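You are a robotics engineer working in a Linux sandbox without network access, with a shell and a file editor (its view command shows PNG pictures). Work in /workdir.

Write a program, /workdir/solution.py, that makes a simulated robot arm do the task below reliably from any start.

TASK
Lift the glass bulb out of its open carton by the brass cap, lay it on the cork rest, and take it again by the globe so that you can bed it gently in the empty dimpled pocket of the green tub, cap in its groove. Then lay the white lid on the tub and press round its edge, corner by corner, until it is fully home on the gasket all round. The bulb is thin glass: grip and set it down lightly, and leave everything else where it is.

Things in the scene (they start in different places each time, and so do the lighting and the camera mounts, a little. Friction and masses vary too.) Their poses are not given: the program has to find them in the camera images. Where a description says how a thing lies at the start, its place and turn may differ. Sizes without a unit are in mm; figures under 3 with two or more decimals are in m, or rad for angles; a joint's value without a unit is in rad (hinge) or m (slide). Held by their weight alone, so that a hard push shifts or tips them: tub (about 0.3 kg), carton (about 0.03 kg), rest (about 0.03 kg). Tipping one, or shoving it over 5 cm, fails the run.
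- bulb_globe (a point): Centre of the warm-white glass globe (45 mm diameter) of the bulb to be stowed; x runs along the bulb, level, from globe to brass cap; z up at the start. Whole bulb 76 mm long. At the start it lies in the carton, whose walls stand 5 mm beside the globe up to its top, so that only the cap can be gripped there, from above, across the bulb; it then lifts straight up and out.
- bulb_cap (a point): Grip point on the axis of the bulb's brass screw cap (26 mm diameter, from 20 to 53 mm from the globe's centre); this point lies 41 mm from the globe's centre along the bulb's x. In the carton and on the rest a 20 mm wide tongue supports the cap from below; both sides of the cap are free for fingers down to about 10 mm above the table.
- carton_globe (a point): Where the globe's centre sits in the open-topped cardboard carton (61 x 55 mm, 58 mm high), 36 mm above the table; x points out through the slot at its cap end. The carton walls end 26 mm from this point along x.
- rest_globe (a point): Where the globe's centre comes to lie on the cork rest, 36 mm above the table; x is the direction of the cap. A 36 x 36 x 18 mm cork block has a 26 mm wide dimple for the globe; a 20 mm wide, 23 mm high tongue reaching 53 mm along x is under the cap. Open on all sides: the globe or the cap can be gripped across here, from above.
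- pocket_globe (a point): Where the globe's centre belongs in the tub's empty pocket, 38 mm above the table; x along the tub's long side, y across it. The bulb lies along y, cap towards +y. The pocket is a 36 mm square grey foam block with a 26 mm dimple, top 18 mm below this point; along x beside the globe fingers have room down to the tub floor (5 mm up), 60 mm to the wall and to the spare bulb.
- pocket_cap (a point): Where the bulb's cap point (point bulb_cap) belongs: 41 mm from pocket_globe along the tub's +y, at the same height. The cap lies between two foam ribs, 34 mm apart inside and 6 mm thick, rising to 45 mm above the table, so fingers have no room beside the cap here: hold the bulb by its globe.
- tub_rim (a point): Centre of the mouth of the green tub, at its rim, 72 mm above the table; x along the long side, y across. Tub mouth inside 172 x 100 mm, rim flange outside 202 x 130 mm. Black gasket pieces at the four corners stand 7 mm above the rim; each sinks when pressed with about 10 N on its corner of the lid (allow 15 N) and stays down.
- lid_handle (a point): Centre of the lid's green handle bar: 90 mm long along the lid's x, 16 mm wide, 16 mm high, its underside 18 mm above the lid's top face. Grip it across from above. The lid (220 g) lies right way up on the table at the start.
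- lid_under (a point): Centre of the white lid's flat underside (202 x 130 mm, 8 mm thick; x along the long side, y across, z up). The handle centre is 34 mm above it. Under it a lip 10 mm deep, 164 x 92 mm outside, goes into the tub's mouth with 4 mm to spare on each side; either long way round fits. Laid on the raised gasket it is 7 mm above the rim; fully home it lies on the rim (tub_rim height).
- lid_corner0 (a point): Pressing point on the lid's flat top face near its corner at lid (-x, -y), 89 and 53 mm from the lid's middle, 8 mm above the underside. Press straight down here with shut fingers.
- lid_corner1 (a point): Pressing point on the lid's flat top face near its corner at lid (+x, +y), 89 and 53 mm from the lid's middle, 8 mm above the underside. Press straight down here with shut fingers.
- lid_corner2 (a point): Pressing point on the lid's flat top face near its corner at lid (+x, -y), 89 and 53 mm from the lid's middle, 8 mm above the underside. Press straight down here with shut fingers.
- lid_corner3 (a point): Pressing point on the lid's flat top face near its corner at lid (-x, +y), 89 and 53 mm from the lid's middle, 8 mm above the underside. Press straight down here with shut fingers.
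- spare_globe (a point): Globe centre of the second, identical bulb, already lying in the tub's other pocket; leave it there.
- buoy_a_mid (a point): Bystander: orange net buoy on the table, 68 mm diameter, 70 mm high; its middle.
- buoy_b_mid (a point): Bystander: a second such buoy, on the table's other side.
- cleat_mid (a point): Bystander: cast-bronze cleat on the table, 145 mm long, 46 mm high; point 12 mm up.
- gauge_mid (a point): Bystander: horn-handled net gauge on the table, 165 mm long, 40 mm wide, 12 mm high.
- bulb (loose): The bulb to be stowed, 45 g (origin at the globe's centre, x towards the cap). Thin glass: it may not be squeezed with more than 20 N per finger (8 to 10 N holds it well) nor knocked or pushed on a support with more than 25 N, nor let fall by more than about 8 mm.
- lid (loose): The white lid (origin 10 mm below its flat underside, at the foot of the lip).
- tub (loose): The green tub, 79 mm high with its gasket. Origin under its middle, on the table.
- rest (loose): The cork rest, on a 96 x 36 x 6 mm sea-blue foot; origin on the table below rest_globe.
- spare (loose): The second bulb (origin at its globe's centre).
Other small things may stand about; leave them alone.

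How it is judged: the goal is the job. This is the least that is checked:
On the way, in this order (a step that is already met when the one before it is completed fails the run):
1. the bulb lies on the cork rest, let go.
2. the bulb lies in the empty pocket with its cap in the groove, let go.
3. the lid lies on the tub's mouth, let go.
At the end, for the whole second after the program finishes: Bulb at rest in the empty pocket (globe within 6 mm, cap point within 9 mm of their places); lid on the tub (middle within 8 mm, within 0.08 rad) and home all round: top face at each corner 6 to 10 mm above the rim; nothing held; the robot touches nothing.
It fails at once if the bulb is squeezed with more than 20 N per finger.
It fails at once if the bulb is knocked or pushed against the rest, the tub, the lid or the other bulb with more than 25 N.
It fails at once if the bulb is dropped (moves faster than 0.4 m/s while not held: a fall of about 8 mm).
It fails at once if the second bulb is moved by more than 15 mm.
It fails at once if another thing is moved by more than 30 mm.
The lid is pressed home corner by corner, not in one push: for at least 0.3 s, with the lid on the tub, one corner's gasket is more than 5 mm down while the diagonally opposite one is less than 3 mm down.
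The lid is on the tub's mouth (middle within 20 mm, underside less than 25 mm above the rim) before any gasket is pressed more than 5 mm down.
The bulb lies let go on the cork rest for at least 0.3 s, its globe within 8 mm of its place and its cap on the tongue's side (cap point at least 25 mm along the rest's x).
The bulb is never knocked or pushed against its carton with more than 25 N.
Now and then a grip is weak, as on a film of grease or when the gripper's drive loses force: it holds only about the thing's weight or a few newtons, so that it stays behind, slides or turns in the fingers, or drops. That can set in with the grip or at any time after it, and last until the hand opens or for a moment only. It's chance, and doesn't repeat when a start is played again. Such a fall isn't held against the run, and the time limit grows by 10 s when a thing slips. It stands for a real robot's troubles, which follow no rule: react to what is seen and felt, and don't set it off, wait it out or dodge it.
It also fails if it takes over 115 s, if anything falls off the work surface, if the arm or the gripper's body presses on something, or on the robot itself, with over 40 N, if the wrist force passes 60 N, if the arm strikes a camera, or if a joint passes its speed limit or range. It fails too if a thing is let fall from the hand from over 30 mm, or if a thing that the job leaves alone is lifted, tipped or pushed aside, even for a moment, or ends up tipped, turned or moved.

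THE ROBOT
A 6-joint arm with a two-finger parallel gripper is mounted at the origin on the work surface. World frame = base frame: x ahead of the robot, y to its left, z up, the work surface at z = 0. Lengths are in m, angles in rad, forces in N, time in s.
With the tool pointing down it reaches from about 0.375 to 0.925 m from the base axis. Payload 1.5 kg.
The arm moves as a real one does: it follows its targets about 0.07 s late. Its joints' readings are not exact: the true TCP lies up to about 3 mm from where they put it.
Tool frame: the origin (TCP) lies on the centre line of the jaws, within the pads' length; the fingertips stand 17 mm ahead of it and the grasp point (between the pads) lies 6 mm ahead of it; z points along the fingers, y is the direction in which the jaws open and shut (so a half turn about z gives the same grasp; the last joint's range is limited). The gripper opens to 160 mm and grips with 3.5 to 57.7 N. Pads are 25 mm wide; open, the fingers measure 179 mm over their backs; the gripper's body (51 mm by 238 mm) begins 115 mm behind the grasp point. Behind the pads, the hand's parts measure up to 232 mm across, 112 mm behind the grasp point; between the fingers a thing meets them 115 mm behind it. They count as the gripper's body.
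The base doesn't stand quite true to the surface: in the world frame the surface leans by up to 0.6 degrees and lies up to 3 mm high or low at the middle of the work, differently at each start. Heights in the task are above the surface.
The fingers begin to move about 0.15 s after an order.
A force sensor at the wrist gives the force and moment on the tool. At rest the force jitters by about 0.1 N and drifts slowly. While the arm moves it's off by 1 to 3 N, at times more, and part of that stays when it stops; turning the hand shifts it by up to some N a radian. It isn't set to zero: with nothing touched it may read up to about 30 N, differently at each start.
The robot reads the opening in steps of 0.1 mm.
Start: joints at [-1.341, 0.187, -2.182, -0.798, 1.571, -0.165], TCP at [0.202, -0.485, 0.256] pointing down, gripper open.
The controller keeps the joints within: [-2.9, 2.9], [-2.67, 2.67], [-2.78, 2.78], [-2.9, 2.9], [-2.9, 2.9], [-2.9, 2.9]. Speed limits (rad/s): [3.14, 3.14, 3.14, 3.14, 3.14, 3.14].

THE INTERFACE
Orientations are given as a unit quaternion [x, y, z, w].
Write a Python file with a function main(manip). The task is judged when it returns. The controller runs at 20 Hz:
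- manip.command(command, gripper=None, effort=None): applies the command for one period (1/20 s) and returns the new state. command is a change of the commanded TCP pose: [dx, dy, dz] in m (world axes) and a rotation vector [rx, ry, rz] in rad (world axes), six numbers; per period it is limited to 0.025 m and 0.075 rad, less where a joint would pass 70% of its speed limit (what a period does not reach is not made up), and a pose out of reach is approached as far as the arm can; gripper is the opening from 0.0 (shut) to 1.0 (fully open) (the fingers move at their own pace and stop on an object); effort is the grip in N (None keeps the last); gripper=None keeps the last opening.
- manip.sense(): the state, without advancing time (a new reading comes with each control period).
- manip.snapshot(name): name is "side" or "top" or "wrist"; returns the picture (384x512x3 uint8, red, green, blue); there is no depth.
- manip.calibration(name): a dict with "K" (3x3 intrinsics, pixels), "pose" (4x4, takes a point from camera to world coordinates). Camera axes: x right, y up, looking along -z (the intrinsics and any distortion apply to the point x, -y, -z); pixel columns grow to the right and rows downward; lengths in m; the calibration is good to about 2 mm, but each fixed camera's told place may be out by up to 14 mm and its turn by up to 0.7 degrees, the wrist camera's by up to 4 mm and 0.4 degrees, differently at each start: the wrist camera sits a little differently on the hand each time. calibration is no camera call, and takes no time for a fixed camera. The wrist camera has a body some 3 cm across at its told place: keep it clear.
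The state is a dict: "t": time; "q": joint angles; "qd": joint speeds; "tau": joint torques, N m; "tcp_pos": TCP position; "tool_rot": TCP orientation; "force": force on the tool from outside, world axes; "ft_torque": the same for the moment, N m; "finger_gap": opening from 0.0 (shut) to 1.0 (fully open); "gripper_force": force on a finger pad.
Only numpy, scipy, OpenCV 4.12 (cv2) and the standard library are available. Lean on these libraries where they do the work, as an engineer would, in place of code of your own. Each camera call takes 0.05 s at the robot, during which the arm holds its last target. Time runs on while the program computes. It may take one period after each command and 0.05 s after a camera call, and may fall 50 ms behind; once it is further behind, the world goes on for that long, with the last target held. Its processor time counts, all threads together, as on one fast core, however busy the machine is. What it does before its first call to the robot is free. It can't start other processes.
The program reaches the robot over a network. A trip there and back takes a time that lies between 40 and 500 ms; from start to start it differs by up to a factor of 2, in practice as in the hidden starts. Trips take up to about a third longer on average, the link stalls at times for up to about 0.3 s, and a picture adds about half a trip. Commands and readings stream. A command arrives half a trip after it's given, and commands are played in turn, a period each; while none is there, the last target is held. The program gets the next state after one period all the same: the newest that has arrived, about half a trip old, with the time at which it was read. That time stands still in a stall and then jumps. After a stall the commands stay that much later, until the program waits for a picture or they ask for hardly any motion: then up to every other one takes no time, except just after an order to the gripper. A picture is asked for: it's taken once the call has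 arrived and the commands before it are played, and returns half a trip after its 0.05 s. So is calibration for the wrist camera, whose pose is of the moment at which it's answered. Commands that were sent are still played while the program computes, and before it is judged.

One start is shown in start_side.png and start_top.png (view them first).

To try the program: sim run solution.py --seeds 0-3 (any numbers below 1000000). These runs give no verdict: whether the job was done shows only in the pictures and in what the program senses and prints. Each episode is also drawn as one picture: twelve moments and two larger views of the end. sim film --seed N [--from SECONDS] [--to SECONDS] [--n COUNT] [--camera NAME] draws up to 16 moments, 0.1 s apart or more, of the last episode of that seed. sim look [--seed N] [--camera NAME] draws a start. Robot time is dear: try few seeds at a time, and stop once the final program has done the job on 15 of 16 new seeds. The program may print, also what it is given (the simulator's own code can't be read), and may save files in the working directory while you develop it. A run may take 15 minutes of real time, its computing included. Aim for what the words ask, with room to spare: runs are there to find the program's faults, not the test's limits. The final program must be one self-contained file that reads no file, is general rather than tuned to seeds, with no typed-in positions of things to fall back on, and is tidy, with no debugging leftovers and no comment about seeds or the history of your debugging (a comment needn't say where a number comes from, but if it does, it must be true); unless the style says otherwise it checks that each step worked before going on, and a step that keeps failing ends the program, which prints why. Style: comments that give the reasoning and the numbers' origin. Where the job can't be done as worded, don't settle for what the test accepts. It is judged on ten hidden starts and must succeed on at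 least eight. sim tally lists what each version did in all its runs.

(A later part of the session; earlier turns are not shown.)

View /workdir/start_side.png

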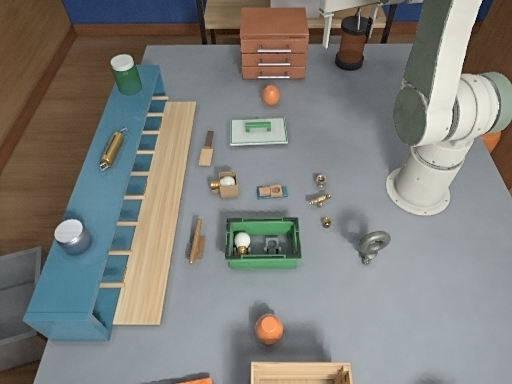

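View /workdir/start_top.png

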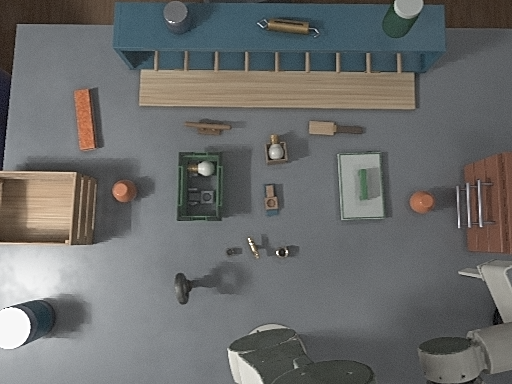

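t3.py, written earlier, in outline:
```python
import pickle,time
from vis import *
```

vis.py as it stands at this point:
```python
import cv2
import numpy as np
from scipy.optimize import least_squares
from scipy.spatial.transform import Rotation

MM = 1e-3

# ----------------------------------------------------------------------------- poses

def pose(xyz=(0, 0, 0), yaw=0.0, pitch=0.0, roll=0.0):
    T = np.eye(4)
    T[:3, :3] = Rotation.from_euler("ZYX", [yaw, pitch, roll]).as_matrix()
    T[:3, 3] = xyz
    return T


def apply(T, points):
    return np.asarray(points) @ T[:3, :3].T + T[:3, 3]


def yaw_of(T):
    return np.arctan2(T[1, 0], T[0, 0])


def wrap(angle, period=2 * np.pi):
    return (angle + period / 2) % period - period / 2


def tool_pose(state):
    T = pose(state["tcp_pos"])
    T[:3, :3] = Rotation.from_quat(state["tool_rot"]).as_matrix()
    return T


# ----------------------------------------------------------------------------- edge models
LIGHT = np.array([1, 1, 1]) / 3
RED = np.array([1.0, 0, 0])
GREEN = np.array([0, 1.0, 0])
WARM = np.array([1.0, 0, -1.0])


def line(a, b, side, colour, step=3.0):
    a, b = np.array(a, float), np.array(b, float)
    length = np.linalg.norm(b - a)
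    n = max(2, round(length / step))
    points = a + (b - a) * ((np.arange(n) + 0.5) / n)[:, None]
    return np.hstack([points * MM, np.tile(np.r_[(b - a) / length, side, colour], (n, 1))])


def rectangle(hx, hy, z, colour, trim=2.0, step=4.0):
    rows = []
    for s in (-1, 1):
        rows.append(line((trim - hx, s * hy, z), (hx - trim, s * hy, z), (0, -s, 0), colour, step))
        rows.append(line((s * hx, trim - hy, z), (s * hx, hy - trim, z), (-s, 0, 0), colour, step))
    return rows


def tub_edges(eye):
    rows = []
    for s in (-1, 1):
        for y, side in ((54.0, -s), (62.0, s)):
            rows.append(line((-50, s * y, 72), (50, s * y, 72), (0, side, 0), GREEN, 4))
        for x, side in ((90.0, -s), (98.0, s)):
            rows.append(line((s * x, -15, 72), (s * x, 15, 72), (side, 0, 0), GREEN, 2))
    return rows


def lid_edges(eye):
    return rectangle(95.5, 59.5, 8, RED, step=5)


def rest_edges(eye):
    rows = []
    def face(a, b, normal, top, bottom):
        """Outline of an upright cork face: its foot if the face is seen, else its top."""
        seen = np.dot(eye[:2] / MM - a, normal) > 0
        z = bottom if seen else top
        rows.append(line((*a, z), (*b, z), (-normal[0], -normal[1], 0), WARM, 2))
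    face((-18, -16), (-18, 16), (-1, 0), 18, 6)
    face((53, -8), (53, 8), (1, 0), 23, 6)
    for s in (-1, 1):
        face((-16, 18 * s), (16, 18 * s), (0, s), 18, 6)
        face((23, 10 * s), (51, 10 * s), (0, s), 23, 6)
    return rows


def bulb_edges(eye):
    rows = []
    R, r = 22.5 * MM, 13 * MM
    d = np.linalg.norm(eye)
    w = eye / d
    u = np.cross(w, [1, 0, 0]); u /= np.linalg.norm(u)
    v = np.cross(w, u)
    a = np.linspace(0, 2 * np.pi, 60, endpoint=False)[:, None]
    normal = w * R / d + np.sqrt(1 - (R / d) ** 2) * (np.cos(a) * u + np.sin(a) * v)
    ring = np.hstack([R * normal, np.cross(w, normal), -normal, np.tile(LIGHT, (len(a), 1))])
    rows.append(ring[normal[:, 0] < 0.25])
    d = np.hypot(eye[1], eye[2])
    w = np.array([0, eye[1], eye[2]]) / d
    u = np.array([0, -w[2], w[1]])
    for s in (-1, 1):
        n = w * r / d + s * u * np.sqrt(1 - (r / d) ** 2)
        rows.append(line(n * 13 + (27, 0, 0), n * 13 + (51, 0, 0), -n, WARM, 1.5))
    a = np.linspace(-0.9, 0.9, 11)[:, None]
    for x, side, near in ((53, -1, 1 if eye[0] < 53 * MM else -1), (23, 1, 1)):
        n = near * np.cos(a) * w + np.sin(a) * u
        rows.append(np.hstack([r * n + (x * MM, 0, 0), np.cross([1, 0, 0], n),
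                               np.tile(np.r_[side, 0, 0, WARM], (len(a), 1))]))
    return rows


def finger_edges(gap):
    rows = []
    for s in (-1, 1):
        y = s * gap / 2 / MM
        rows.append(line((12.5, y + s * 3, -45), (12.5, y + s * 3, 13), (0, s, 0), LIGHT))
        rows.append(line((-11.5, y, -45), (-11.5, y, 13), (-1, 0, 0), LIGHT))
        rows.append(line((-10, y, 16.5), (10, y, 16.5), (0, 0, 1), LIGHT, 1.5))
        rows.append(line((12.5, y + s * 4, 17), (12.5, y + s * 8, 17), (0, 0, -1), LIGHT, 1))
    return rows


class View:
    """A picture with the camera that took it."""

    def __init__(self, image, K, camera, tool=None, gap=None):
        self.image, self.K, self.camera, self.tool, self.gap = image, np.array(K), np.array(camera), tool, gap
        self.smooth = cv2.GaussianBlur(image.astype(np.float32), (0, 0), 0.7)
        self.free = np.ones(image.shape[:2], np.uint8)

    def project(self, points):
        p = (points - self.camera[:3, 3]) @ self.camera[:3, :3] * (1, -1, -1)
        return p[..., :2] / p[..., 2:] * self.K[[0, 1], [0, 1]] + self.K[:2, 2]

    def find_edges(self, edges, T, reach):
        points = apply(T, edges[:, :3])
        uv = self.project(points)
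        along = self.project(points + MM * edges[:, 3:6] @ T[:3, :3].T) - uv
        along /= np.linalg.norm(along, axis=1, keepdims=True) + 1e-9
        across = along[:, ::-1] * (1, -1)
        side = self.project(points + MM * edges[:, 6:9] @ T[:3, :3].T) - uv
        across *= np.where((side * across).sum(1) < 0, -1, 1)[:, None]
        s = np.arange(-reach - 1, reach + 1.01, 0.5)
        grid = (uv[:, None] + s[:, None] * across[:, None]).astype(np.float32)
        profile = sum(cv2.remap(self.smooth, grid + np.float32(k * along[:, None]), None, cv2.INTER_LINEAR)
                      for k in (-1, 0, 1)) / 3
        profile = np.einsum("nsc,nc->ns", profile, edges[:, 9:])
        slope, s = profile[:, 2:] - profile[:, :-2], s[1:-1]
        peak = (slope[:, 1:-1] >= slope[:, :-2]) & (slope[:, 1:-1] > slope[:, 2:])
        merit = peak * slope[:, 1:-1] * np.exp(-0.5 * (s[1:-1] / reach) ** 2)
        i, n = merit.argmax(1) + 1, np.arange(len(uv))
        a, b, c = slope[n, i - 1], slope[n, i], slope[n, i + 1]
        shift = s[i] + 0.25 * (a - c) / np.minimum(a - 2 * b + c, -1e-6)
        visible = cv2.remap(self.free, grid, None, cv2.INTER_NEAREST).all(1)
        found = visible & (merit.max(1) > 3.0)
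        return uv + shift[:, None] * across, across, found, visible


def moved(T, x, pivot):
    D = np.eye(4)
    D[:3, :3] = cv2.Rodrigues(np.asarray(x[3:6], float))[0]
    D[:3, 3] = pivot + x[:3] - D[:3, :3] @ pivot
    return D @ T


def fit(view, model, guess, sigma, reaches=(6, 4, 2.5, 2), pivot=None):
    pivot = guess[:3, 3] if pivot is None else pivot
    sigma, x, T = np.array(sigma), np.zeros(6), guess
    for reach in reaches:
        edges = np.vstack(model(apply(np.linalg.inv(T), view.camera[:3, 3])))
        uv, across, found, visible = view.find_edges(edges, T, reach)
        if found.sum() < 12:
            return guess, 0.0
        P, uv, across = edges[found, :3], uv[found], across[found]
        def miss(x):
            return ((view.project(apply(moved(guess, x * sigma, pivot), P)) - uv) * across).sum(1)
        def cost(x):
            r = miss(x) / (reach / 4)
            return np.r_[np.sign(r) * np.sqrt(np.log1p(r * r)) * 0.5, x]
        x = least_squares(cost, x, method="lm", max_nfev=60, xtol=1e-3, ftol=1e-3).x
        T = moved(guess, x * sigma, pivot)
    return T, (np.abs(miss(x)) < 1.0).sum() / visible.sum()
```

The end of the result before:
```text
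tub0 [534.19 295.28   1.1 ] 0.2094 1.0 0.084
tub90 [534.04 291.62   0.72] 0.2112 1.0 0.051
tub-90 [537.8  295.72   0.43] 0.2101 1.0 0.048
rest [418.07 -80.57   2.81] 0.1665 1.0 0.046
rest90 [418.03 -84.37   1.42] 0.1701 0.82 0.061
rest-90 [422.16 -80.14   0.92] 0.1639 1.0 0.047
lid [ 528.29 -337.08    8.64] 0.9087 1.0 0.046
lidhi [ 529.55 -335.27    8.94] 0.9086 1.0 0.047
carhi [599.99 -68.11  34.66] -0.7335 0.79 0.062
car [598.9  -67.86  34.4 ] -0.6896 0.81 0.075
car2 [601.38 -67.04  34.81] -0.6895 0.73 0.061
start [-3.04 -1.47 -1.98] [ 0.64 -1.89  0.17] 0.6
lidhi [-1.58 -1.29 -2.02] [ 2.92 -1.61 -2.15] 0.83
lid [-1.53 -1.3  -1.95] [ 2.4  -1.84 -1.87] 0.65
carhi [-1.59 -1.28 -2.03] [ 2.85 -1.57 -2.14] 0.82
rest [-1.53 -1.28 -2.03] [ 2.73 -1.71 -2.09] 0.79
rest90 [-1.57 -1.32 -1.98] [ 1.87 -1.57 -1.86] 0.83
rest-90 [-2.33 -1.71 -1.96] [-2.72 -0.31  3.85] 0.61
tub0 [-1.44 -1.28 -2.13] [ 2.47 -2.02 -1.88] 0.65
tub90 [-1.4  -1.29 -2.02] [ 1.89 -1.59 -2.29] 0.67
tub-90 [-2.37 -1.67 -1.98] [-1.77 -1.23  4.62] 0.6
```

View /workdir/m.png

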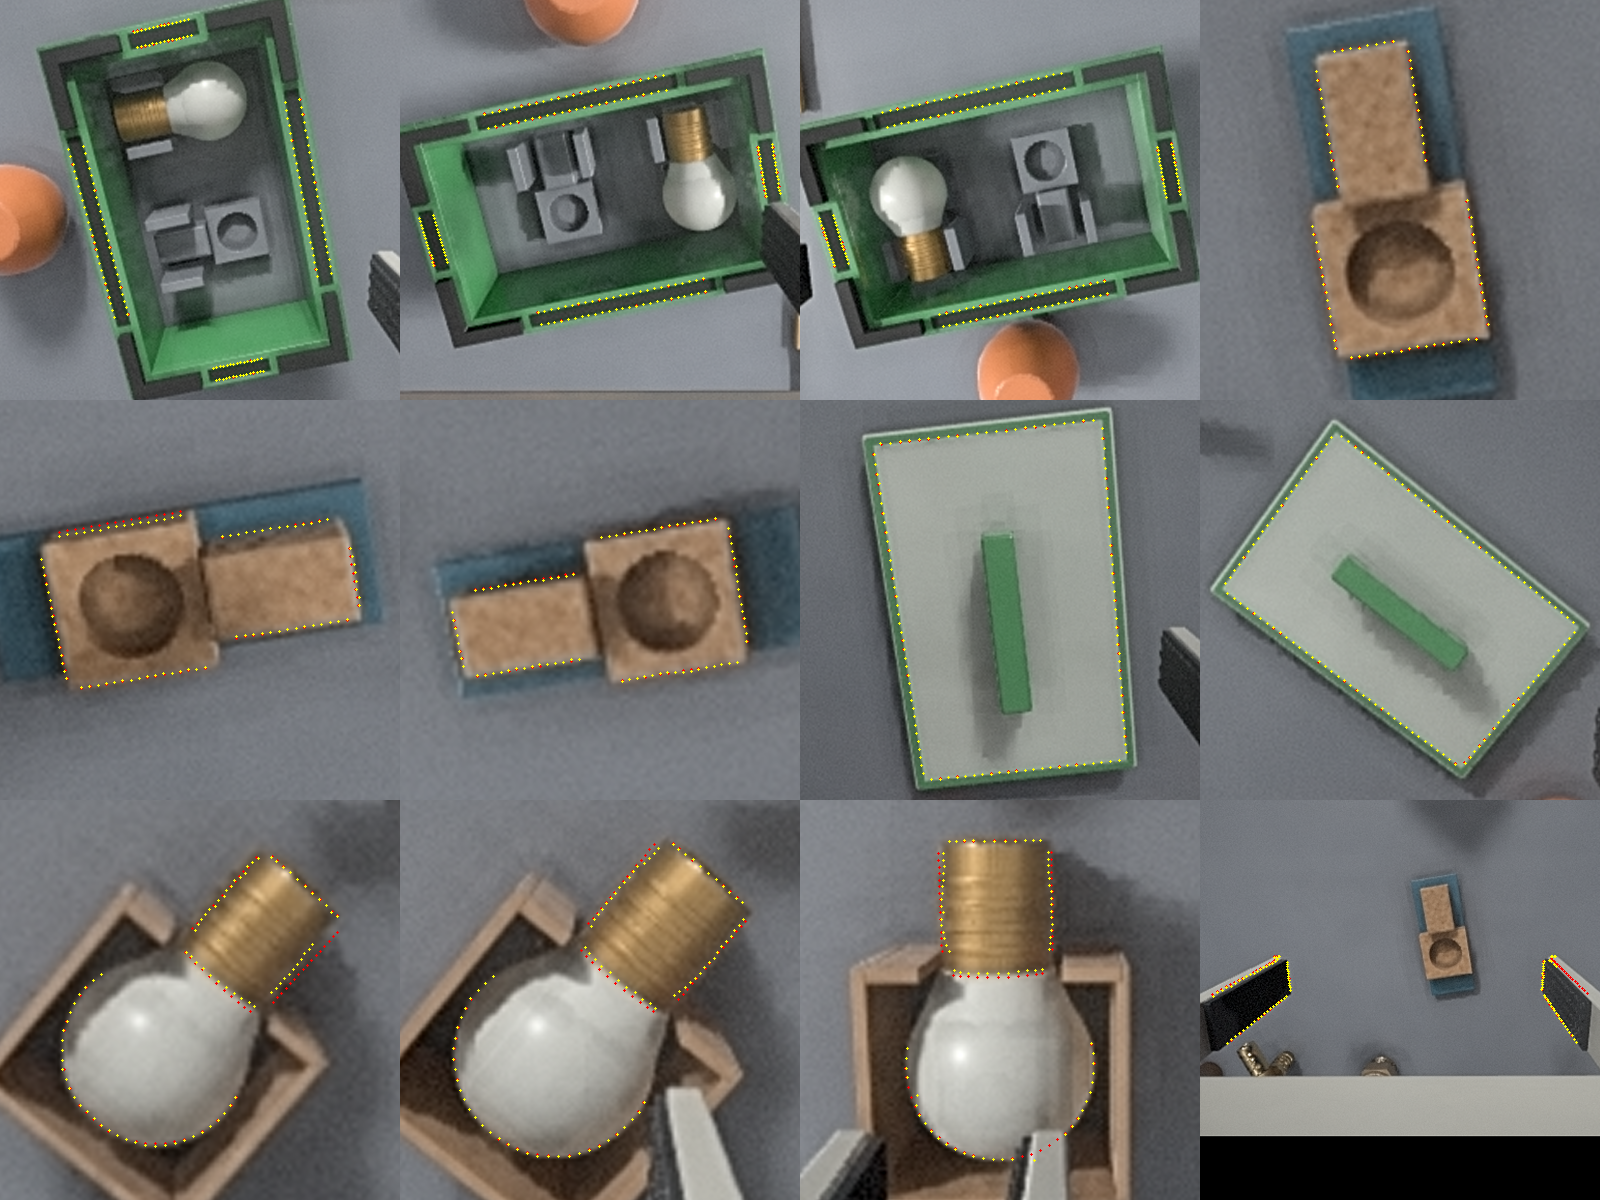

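```bash
cd /workdir; cat > t4.py <<'E'
from t3 import *
obs=[];G=[]
for j,(nm,mod,g,vs) in enumerate(jobs[:3]):
    for n in vs:
        v=V[n];T,q=fit(v,mod,g,S);e=np.vstack(mod(apply(np.linalg.inv(T),v.camera[:3,3])));uv,ac,f,_=v.find_edges(e,T,2)
        obs.append((j,v,e[f,:3],uv[f],ac[f],n))
    G.append(T)
X0=np.linalg.inv(v.tool)@v.camera;K0=v.K.copy()
def res(x,free):
    X=moved(X0,x[:6],X0[:3,3]);out=[]
    for j,v,P,uv,ac,n in obs:
        T=moved(G[j],x[10+6*j:16+6*j],G[j][:3,3]);C=v.tool@X
        p=(apply(T,P)-C[:3,3])@C[:3,:3]*(1,-1,-1);p=p[:,:2]/p[:,2:];p=p*(1+x[9]*(p*p).sum(1,keepdims=True))
        u=p*K0[0,0]*(1+x[6])+K0[:2,2]+x[7:9];out.append(((u-uv)*ac).sum(1))
    return np.r_[np.concatenate(out),x[2]*100,x[6:10]*free]
for free in ([1e4]*4,[1,1e3,1e3,1e4],[1,1e3,1e3,1],[1,.1,.1,1]):
    r=least_squares(res,np.zeros(28),args=(np.array(free),),loss='soft_l1',f_scale=.3,x_scale='jac')
    print(r.x[:6]*1e3,r.x[6]*100,r.x[7:9],r.x[9]*100,r.fun.std(),r.cost);
    for j in range(3): T=moved(G[j],r.x[10+6*j:16+6*j],G[j][:3,3]);print('  ',T[:3,3]*1e3,T[:3,2]*1e3)
    if free[0]>10: pickle.dump(moved(X0,r.x[:6],X0[:3,3]),open('d/X1.pkl','wb'))
P={p[0]:p for p in pics}
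cv2.imwrite('m.png',np.vstack([np.hstack([cv2.resize(cv2.convertScaleAbs(P[n][1][200:335,x:x+130,::-1],alpha=1.5),None,fx=4,fy=4,interpolation=cv2.INTER_CUBIC) for n in('start','rest','tub-90')]) for x in(0,330)]))
E
python3 t4.py
```

View /workdir/m.png

```text
[   6.94  -19.94    0.63    1.73   -2.72 -302.52] 5.7370608271890865e-05 [0. 0.] -1.1552649202871163e-05 0.23997126343083458 19.515409322850374
   [538.25 297.57   0.42] [  6.96   6.96 999.95]
   [425.01 -81.15   1.87] [ 17.33  10.09 999.8 ]
   [ 535.8  -332.3     7.92] [ 10.41  16.02 999.82]
[   6.99  -19.25    0.64    1.7    -2.49 -292.77] 0.2649008747995776 [0. 0.] -1.0540849718720918e-05 0.24027191164748604 19.439087247155136
   [538.18 297.44  -0.33] [  7.09   6.61 999.95]
   [424.85 -81.21   1.15] [ 16.97   9.52 999.81]
   [ 535.65 -332.48    7.05] [  9.72  16.22 999.82]
[   7.    -20.04    0.66    1.7    -2.47 -303.39] 0.26210297302626695 [0. 0.] -0.19279691862379508 0.24057526607344815 19.428910160418962
   [538.26 297.6   -0.3 ] [  6.9    6.71 999.95]
   [425.02 -81.14   1.16] [ 16.88   9.65 999.81]
   [ 535.8  -332.3     7.08] [  9.56  16.53 999.82]
[   7.02  -25.89    0.41   -3.71   -8.54 -384.62] 0.14442202697330467 [1.58 2.23] -1.2929547209065035 0.23172141979568714 18.53902925028082
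   [538.8  298.61   0.51] [  5.22  10.7  999.93]
   [426.31 -80.55   1.67] [ 17.35   9.86 999.8 ]
   [ 536.81 -330.86    7.83] [  8.33  23.43 999.69]
```

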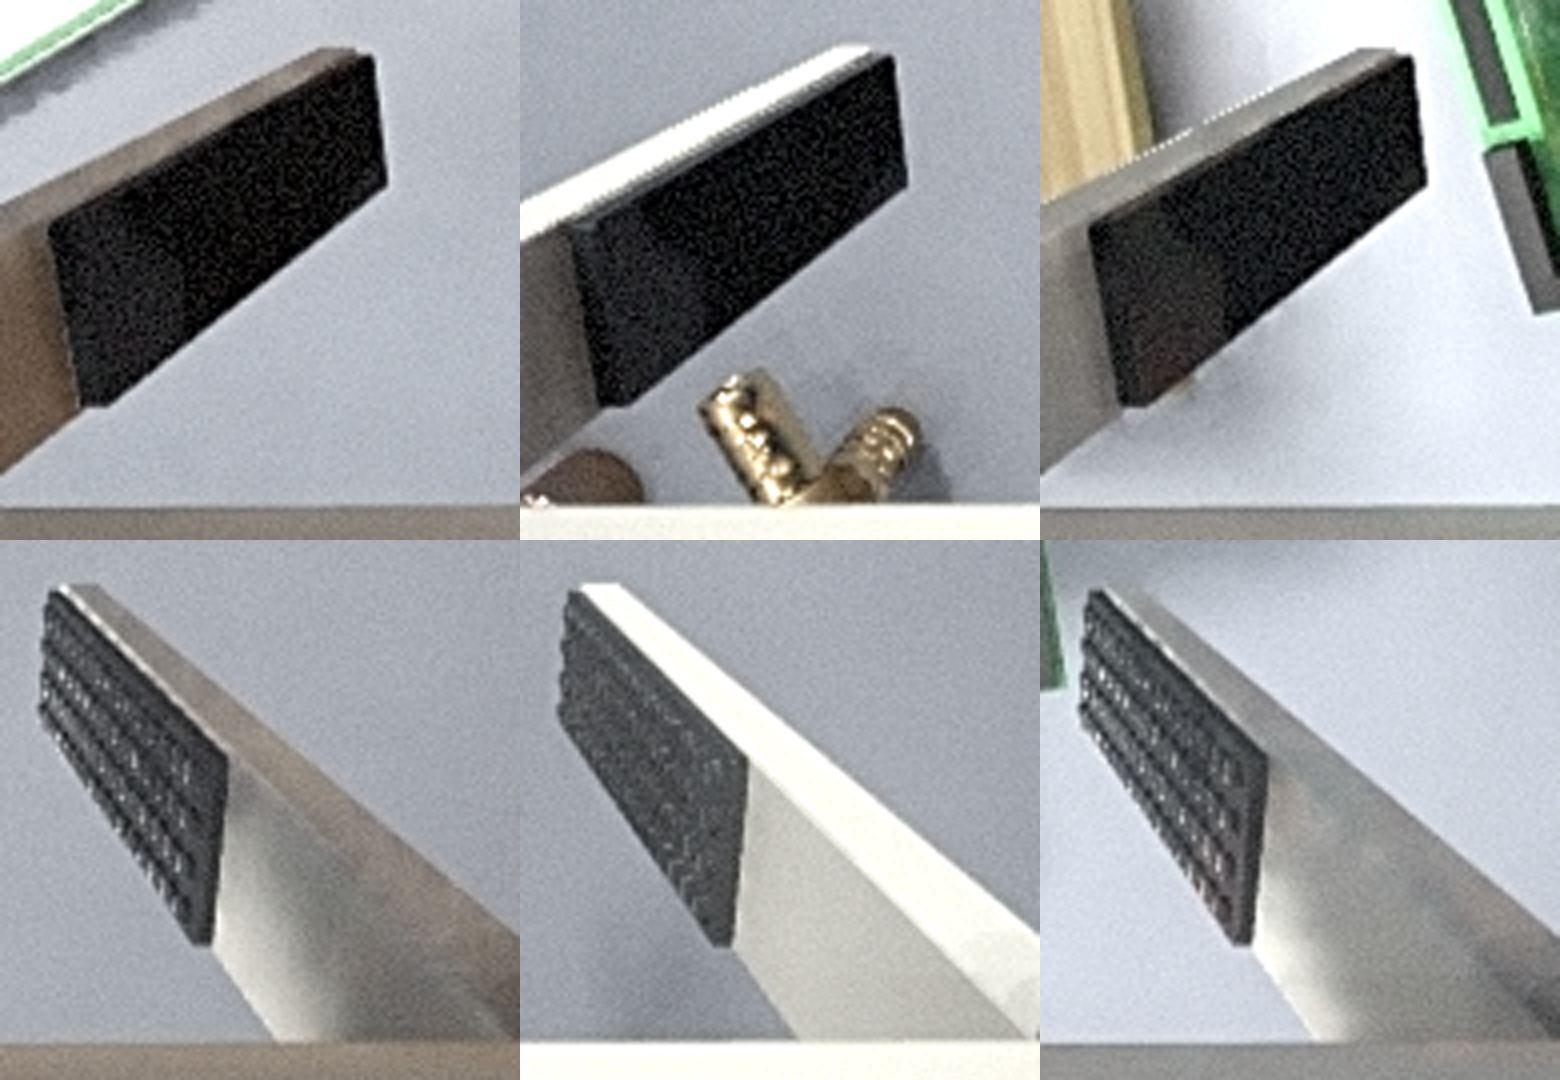

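```bash
cd /workdir; sed -i 's/x\[2\]\*100,x\[6:10\]\*free/x[2]*100,x[5]*1000,x[6:10]*free/' t4.py; python3 t4.py
cat > t5.py <<'E'
from t3 import *
X=pickle.load(open('d/X1.pkl','rb'));print(X[:3,3]*1e3)
def seg(v,a,b,side):
    e=line(a,b,side,LIGHT,1.5);w=View(v.image,v.K,X);uv,ac,f,_=w.find_edges(e,np.eye(4),4);p=w.project(e[:,:3])
    d=((uv-p)*ac).sum(1);g=((w.project(e[:,:3]+MM*np.array(side))-p)*ac).sum(1);d=d/g;t=np.linspace(-1,1,len(d))
    f&=abs(d-np.median(d[f]))<1.2
    c=np.polyfit(t[f],d[f],1);return '%5.2f %5.2f|'%(c[1]-c[0],c[1]+c[0])
for n,v in V.items():
    if v.gap<.15: continue
    o=''
    for s in(-1,1):
        y=80*s
        o+=seg(v,(-11.5,y,-45),(-11.5,y,13),(-1,0,0))+seg(v,(-9,y,16.5),(9,y,16.5),(0,0,1))+seg(v,(-9,y+s*2.5,-52),(9,y+s*2.5,-52),(0,0,-1))+seg(v,(12.5,y+s*2.5,-45),(12.5,y+s*2.5,13),(1,0,0))
    print('%8s'%n,o)
E
python3 t5.py
```

```text
[ 2.9   1.52  0.35 -0.95 -3.31 -0.  ] 6.654713815771645e-05 [0. 0.] 9.051799650577825e-06 0.2429919301859194 20.00562163070117
   [535.65 293.38   0.69] [  8.69   4.35 999.95]
   [419.8  -82.3    2.17] [ 18.01   4.53 999.83]
   [ 531.03 -336.92    8.17] [ 14.81  11.78 999.82]
[ 2.98  1.53  0.37 -0.91 -3.   -0.  ] 0.3099471419796001 [0. 0.] 9.588373798479222e-06 0.24321216462800113 19.901903294472486
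   [535.66 293.4   -0.21] [  8.66   4.03 999.95]
   [419.79 -82.3    1.33] [ 17.49   4.22 999.84]
   [ 531.01 -336.92    7.14] [ 13.96  12.4  999.83]
[ 2.99  1.55  0.36 -0.82 -3.   -0.  ] 0.31077054979913343 [0. 0.] 0.16554702300479038 0.2429011954025949 19.89397991022656
   [535.65 293.4   -0.25] [  8.75   3.99 999.95]
   [419.79 -82.3    1.31] [ 17.54   4.27 999.84]
   [ 531.01 -336.92    7.11] [ 13.91  12.25 999.83]
[ 3.03  1.66  0.11 -7.01 -8.77 -0.  ] 0.21959196625983443 [2.1  1.75] -1.1383348586218647 0.23655930714889042 19.105245820659402
   [535.62 293.17   0.48] [  9.28   7.48 999.93]
   [419.79 -82.26   1.78] [ 16.47   2.7  999.86]
   [ 530.98 -336.91    7.84] [ 14.86  18.15 999.72]
[  70.31   24.17 -181.46]
   start -0.73 -0.53|-1.52 -1.44|-0.57 -0.34|-0.36 -0.80|-2.58 -2.70|-3.05 -2.67| 0.24  0.15| 0.30 -0.25|
   lidhi -0.75 -0.39|-1.49 -1.45|-0.09 -0.06| 0.50  0.38|-2.18 -1.66|-3.15 -2.60| 0.27  0.19| 0.26 -0.13|
     lid -0.65 -0.41|-1.37 -1.36|-0.11 -0.13|-0.31 -0.65|-2.20 -1.84|-2.91 -2.39| 0.39  0.18| 0.28  0.52|
   carhi -0.69 -0.51|-1.50 -1.42|-0.12 -0.13| 0.37  0.25|-2.15 -1.67|-3.19 -2.60| 0.26  0.21| 0.26 -0.12|
    rest -0.69 -0.50|-1.49 -1.42|-0.09 -0.17| 0.24  0.17|-2.12 -1.75|-2.93 -2.73| 0.27  0.22| 0.26 -0.11|
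  rest90 -0.60 -0.39|-1.29 -1.37|-0.11 -0.15|-0.39 -0.79|-2.16 -1.95|-2.70 -2.33| 0.29  0.20|-0.09 -0.60|
 rest-90 -0.72 -0.52|-1.55 -1.46|-0.31 -0.12|-0.41 -0.80|-3.07 -3.09|-3.06 -3.13| 0.21  0.12| 0.11  0.11|
    tub0 -0.72 -0.51|-1.52 -1.46|-0.12 -0.20|-0.26 -0.23|-2.10 -1.82|-3.18 -2.69| 0.29  0.25| 0.23 -0.09|
   tub90 -0.71 -0.38|-1.35 -1.39|-0.13 -0.13|-0.40 -0.82|-2.20 -2.04|-3.13 -2.73| 0.29  0.18| 0.04 -0.22|
  tub-90 -0.66 -0.58|-1.61 -1.48|-0.20 -0.15|-0.52 -0.98|-2.39 -2.51|-3.08 -2.70| 0.21  0.17| 0.24 -0.06|
```

```bash
cd /workdir; mkdir -p tops; for s in $(seq 30 69); do f=$(sim look --seed $s --camera top | cut -d' ' -f2); mv $f tops/s$s.png; done; for i in 1 2 3 4 5 6 9 10 11 12 13 14 15 16 17 18 19 20; do mv pics/look_$i.png tops/l$i.png; done
python3 - <<'E'
s=open('vis.py').read()
a=s.index('def finger_edges');b=s.index('class View')
s=s[:a]+'''def pad_edges(gap):
    rows = []
    for s, studs in ((-1, 0.75), (1, 1.4)):
        y = gap / 2 / MM
        rows.append(line((-11.5, s * (y + studs), -45), (-11.5, s * (y + studs), 13), (-1, 0, 0), LIGHT))
        rows.append(line((-9, s * (y + 0.75), 16.5), (9, s * (y + 0.75), 16.5), (0, 0, 1), LIGHT, 1.2))
        rows.append(line((-9, s * (y + 2.5), -52), (9, s * (y + 2.5), -52), (0, 0, -1), LIGHT, 1.2))
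        rows.append(line((12.5, s * (y + 2.5), -45), (12.5, s * (y + 2.5), 13), (1, 0, 0), LIGHT, 8))
    return rows


'''+s[b:]
s+='''

def box(x, y, x0, x1, hy):
    return (x >= x0) & (x <= x1) & (np.abs(y) <= hy)


def frame(x, y, hx, hy, width):
    return box(x, y, -hx - width, hx + width, hy + width) & ~box(x, y, -hx, hx, hy)


def tub_patches(x, y):
    return [("green", 1.0, frame(x, y, 82, 46, 19)), ("green", -0.5, frame(x, y, 104, 68, 12)),
            ("pale", -0.5, frame(x, y, 82, 46, 19)),
            ("pale", 0.3, np.hypot(x - 56, y + 15) < 22), ("pale", -0.3, np.hypot(x + 56, y - 15) < 22)]


def lid_patches(x, y):
    face = frame(x, y, 70, 34, 23)
    return [("pale", 0.5, face), ("pale", -0.5, frame(x, y, 104, 68, 12)), ("green", -0.5, face),
            ("green", 0.4, frame(x, y, 95, 59, 6)), ("green", 0.5, box(x, y, -45, 45, 14))]


def rest_patches(x, y):
    cork = box(x, y, -17, 17, 17) | box(x, y, 17, 52, 9)
    return [("warm", 0.6, cork), ("warm", -0.6, frame(x - 13, y, 48, 22, 8)),
            ("blue", 0.4, box(x, y, -35, -20, 17)), ("blue", 0.2, box(x, y, 20, 61, 18) & ~box(x, y, 17, 54, 11)),
            ("blue", -0.4, frame(x - 13, y, 52, 22, 8))]


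def bulb_patches(x, y):
    r = np.hypot(x, y)
    cap = box(x, y, 26, 52, 11)
    return [("pale", 0.6, r < 20), ("pale", -0.6, (r > 25) & (r < 33) & (x < 15)),
            ("brass", 0.5, cap), ("brass", -0.3, box(x, y, 28, 62, 22) & ~box(x, y, 20, 55, 15))]


def colour_maps(image):
    rgb = image.astype(np.float32) + 5
    rgb /= np.median(rgb[:320:4, ::4].reshape(-1, 3), axis=0)
    r, g, b = cv2.split(rgb)
    level = (r + g + b) / 3
    def ramp(value, low, high):
        return np.clip((value - low) / (high - low), 0, 1)
    return {"green": ramp((g - np.maximum(r, b)) / level, 0.04, 0.18),
            "warm": ramp((r - b) / level, 0.15, 0.4),
            "brass": ramp((np.minimum(r, g) - b) / level, 0.2, 0.45),
            "blue": ramp((b - r) / level, 0.08, 0.3),
            "pale": ramp(cv2.min(cv2.min(r, g), b), 0.9, 1.5)}


def search(view, patches, radius, z, centre, span, cell, yaws, avoid=None):
    n = np.ceil((np.array(span) + radius) / cell).astype(int)
    x, y = np.meshgrid(*[c + cell * np.arange(-k, k + 1) for c, k in zip(centre, n)], indexing="ij")
    uv = view.project(np.dstack([x, y, np.full_like(x, z)])).astype(np.float32)
    free = cv2.remap(view.free, uv, None, cv2.INTER_NEAREST)
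    maps = {name: cv2.remap(m, uv, None, cv2.INTER_LINEAR) * free for name, m in view.colours.items()}
    k = int(radius / cell)
    u, v = np.mgrid[-k:k + 1, -k:k + 1] * cell / MM
    x, y = x[k:-k, k:-k], y[k:-k, k:-k]
    allowed = np.ones(x.shape) if avoid is None else np.hypot(x - avoid[0], y - avoid[1]) > 0.025
    best = (-1.0, None)
    for yaw in yaws:
        c, s = np.cos(yaw), np.sin(yaw)
        kernels = {}
        for name, weight, mask in patches(c * u + s * v, c * v - s * u):
            kernels[name] = kernels.get(name, 0) + np.float32(weight / mask.sum()) * mask
        score = allowed * sum(cv2.matchTemplate(maps[name], kernel, cv2.TM_CCORR) for name, kernel in kernels.items())
        i = np.unravel_index(score.argmax(), score.shape)
        if score[i] > best[0]:
            best = (float(score[i]), (x[i], y[i], yaw))
    return best
'''
s=s.replace("        self.free = np.ones","        self.colours = colour_maps(image)\n        self.free = np.ones")
open('vis.py','w').write(s)
E
cat > t6.py <<'E'
import pickle,time,glob
from vis import *
cv2.setNumThreads(1)
log,pics=pickle.load(open('d/e2.pkl','rb'));c=pics[0][2]
ims=[];SC=[]
for f in sorted(glob.glob('tops/*.png')):
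    im=cv2.imread(f);v=View(im[...,::-1],c['K'],c['pose']);t=time.time()
    Y=lambda n,p=2*np.pi:np.arange(n)*p/n
    C=(.56,0);SP=(.24,.5)
    tub=search(v,tub_patches,.145,.072,C,SP,.006,Y(48))
    lid=search(v,lid_patches,.145,.018,C,SP,.006,Y(24,np.pi))
    rest=search(v,rest_patches,.08,.018,C,SP,.004,Y(32))
    sp=apply(pose((*tub[1][:2],0),tub[1][2]),(.056,-.015,0))
    bulb=search(v,bulb_patches,.068,.036,C,SP,.004,Y(32),sp)
    SC.append([r[0] for r in(tub,lid,rest,bulb)]+[time.time()-t])
    for r,z,L in((tub,.072,.1),(lid,.018,.1),(rest,.018,.06),(bulb,.036,.06)):
        p=v.project(apply(pose((*r[1][:2],z),r[1][2]),[(0,0,0),(L,0,0)])).round().astype(int)
        cv2.line(im,tuple(p[0]),tuple(p[1]),(0,0,255),1);cv2.circle(im,tuple(p[0]),2,(255,0,255),-1)
    ims.append(im[105:265,115:435])
SC=np.array(SC);print(SC.min(0),SC.mean(0),SC.max(0))
ims+=[ims[0]*0]*2
cv2.imwrite('m.png',np.vstack([np.hstack(ims[i:i+5]) for i in range(0,60,5)]))
E
python3 t6.py
```

View /workdir/m.png

```text
[0.6568886  0.6018548  0.45206684 0.45950001 0.26989746] [0.90776096 0.7694991  0.60318968 0.51844682 0.36794596] [1.04081178 0.92939681 0.70790231 0.60679656 0.47420716]
```

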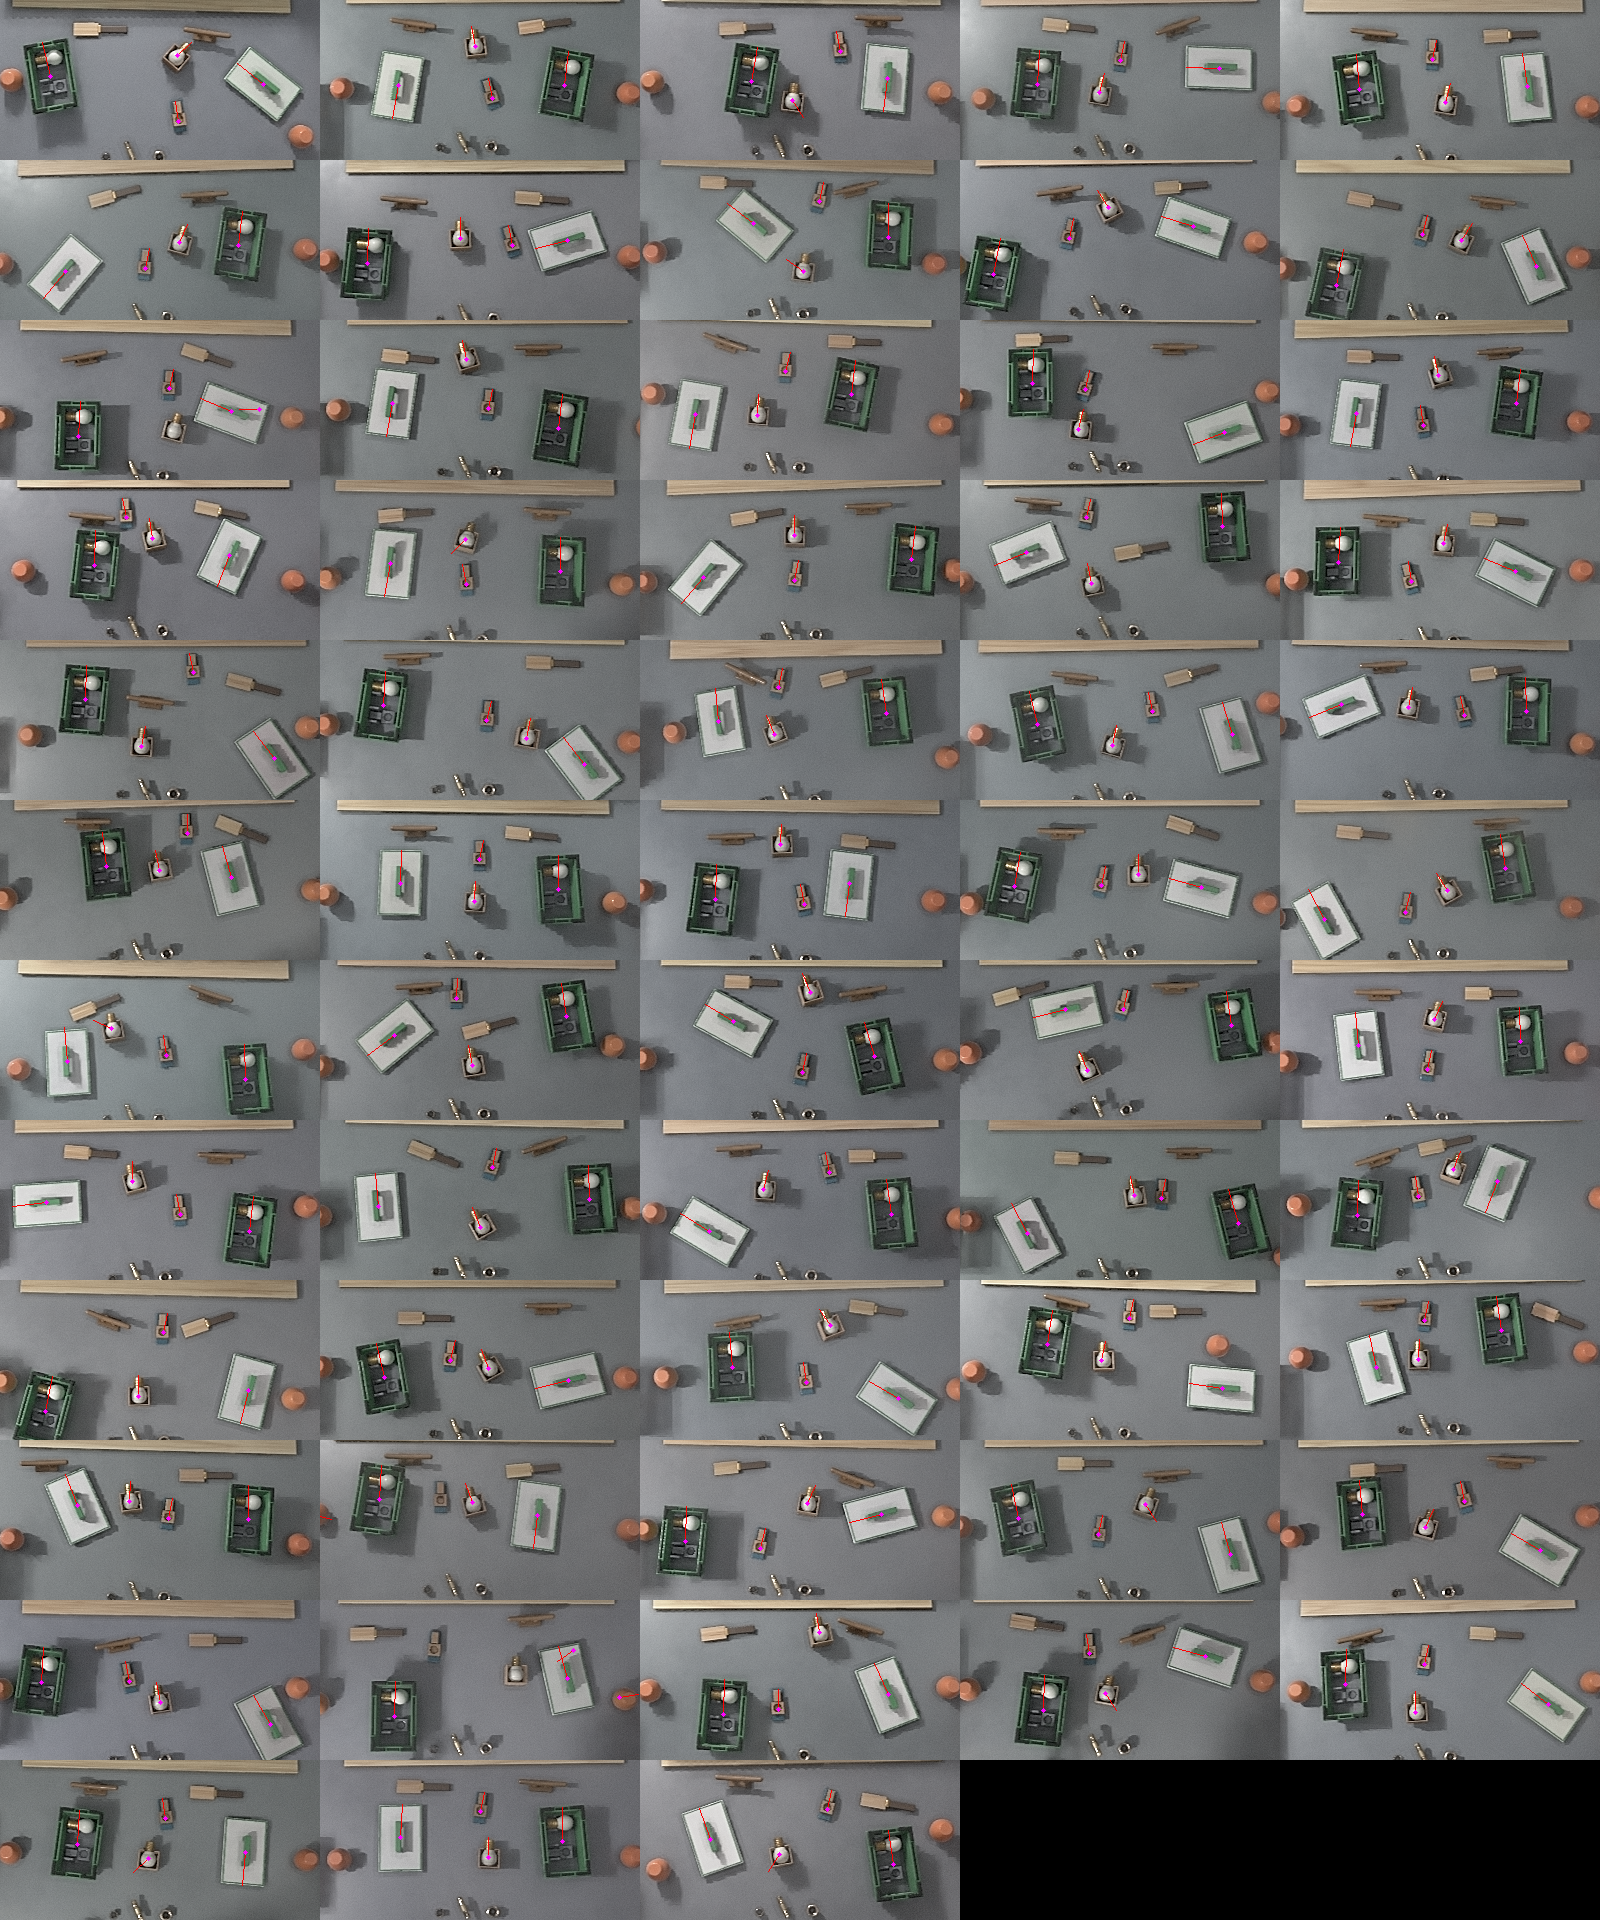

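```bash
cd /workdir; python3 - <<'E'
s=open('vis.py').read()
a=s.index('def tub_patches');b=s.index('def search')
s=s[:a]+'''def tub_cues(x, y):
    rim = frame(x, y, 82, 46, 19)
    return [("green", rim, frame(x, y, 104, 68, 12)),
            ("pale", np.hypot(x - 56, y + 15) < 22, rim | (np.hypot(x + 56, y - 15) < 22))]


def lid_cues(x, y):
    face, around = frame(x, y, 70, 34, 23), frame(x, y, 104, 68, 12)
    return [("pale", face, around), ("green", frame(x, y, 95, 59, 6), face | around),
            ("green", box(x, y, -45, 45, 14), face)]


def rest_cues(x, y):
    around = frame(x - 13, y, 50, 22, 8)
    return [("warm", box(x, y, -17, 17, 17), around), ("warm", box(x, y, 19, 52, 9), around),
            ("blue", box(x, y, -35, -21, 17), around)]


def bulb_cues(x, y):
    r = np.hypot(x, y)
    return [("pale", r < 20, (r > 25) & (r < 33) & (x < 15)),
            ("pale", r < 20, (r > 25) & (r < 33) & (x > -15)),
            ("yellow", box(x, y, 26, 52, 11), r < 20),
            ("yellow", box(x, y, 30, 52, 11), box(x, y, 32, 62, 22) & ~box(x, y, 20, 55, 15))]


def colour_maps(image):
    rgb = image.astype(np.float32) + 5
    rgb /= np.median(rgb[:320:4, ::4].reshape(-1, 3), axis=0)
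    r, g, b = cv2.split(rgb)
    level = (r + g + b) / 3
    def ramp(value, low, high):
        return np.clip((value - low) / (high - low), 0, 1)
    return {"green": ramp((g - np.maximum(r, b)) / level, 0.0, 0.18),
            "warm": ramp((r - b) / level, 0.05, 0.4),
            "yellow": ramp((np.minimum(r, g) - b) / np.maximum(level, 0.7), 0.05, 0.45),
            "blue": ramp((b - r) / level, 0.0, 0.25),
            "pale": ramp(cv2.min(cv2.min(r, g), b), 0.7, 1.7)}


'''+s[b:]
a=s.index('        kernels = {}');b=s.index('        i = np.unravel')
s=s[:a]+'''        score, tests = allowed, cues(c * u + s * v, c * v - s * u)
        for name, inside, outside in tests:
            kernel = np.float32(inside / inside.sum() - outside / outside.sum())
            score = score * np.maximum(cv2.matchTemplate(maps[name], kernel, cv2.TM_CCORR), 0) ** (1 / len(tests))
'''+s[b:]
s=s.replace('def search(view, patches','def search(view, cues')
open('vis.py','w').write(s)
E
sed -i 's/_patches/_cues/g' t6.py; python3 t6.py
```

View /workdir/m.png

```text
[0.50708954 0.31671217 0.57137151 0.40462551 0.56071448] [0.62177323 0.46782983 0.69025635 0.48552468 0.72202914] [0.68177537 0.57291055 0.78283123 0.54881877 0.89626336]
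```

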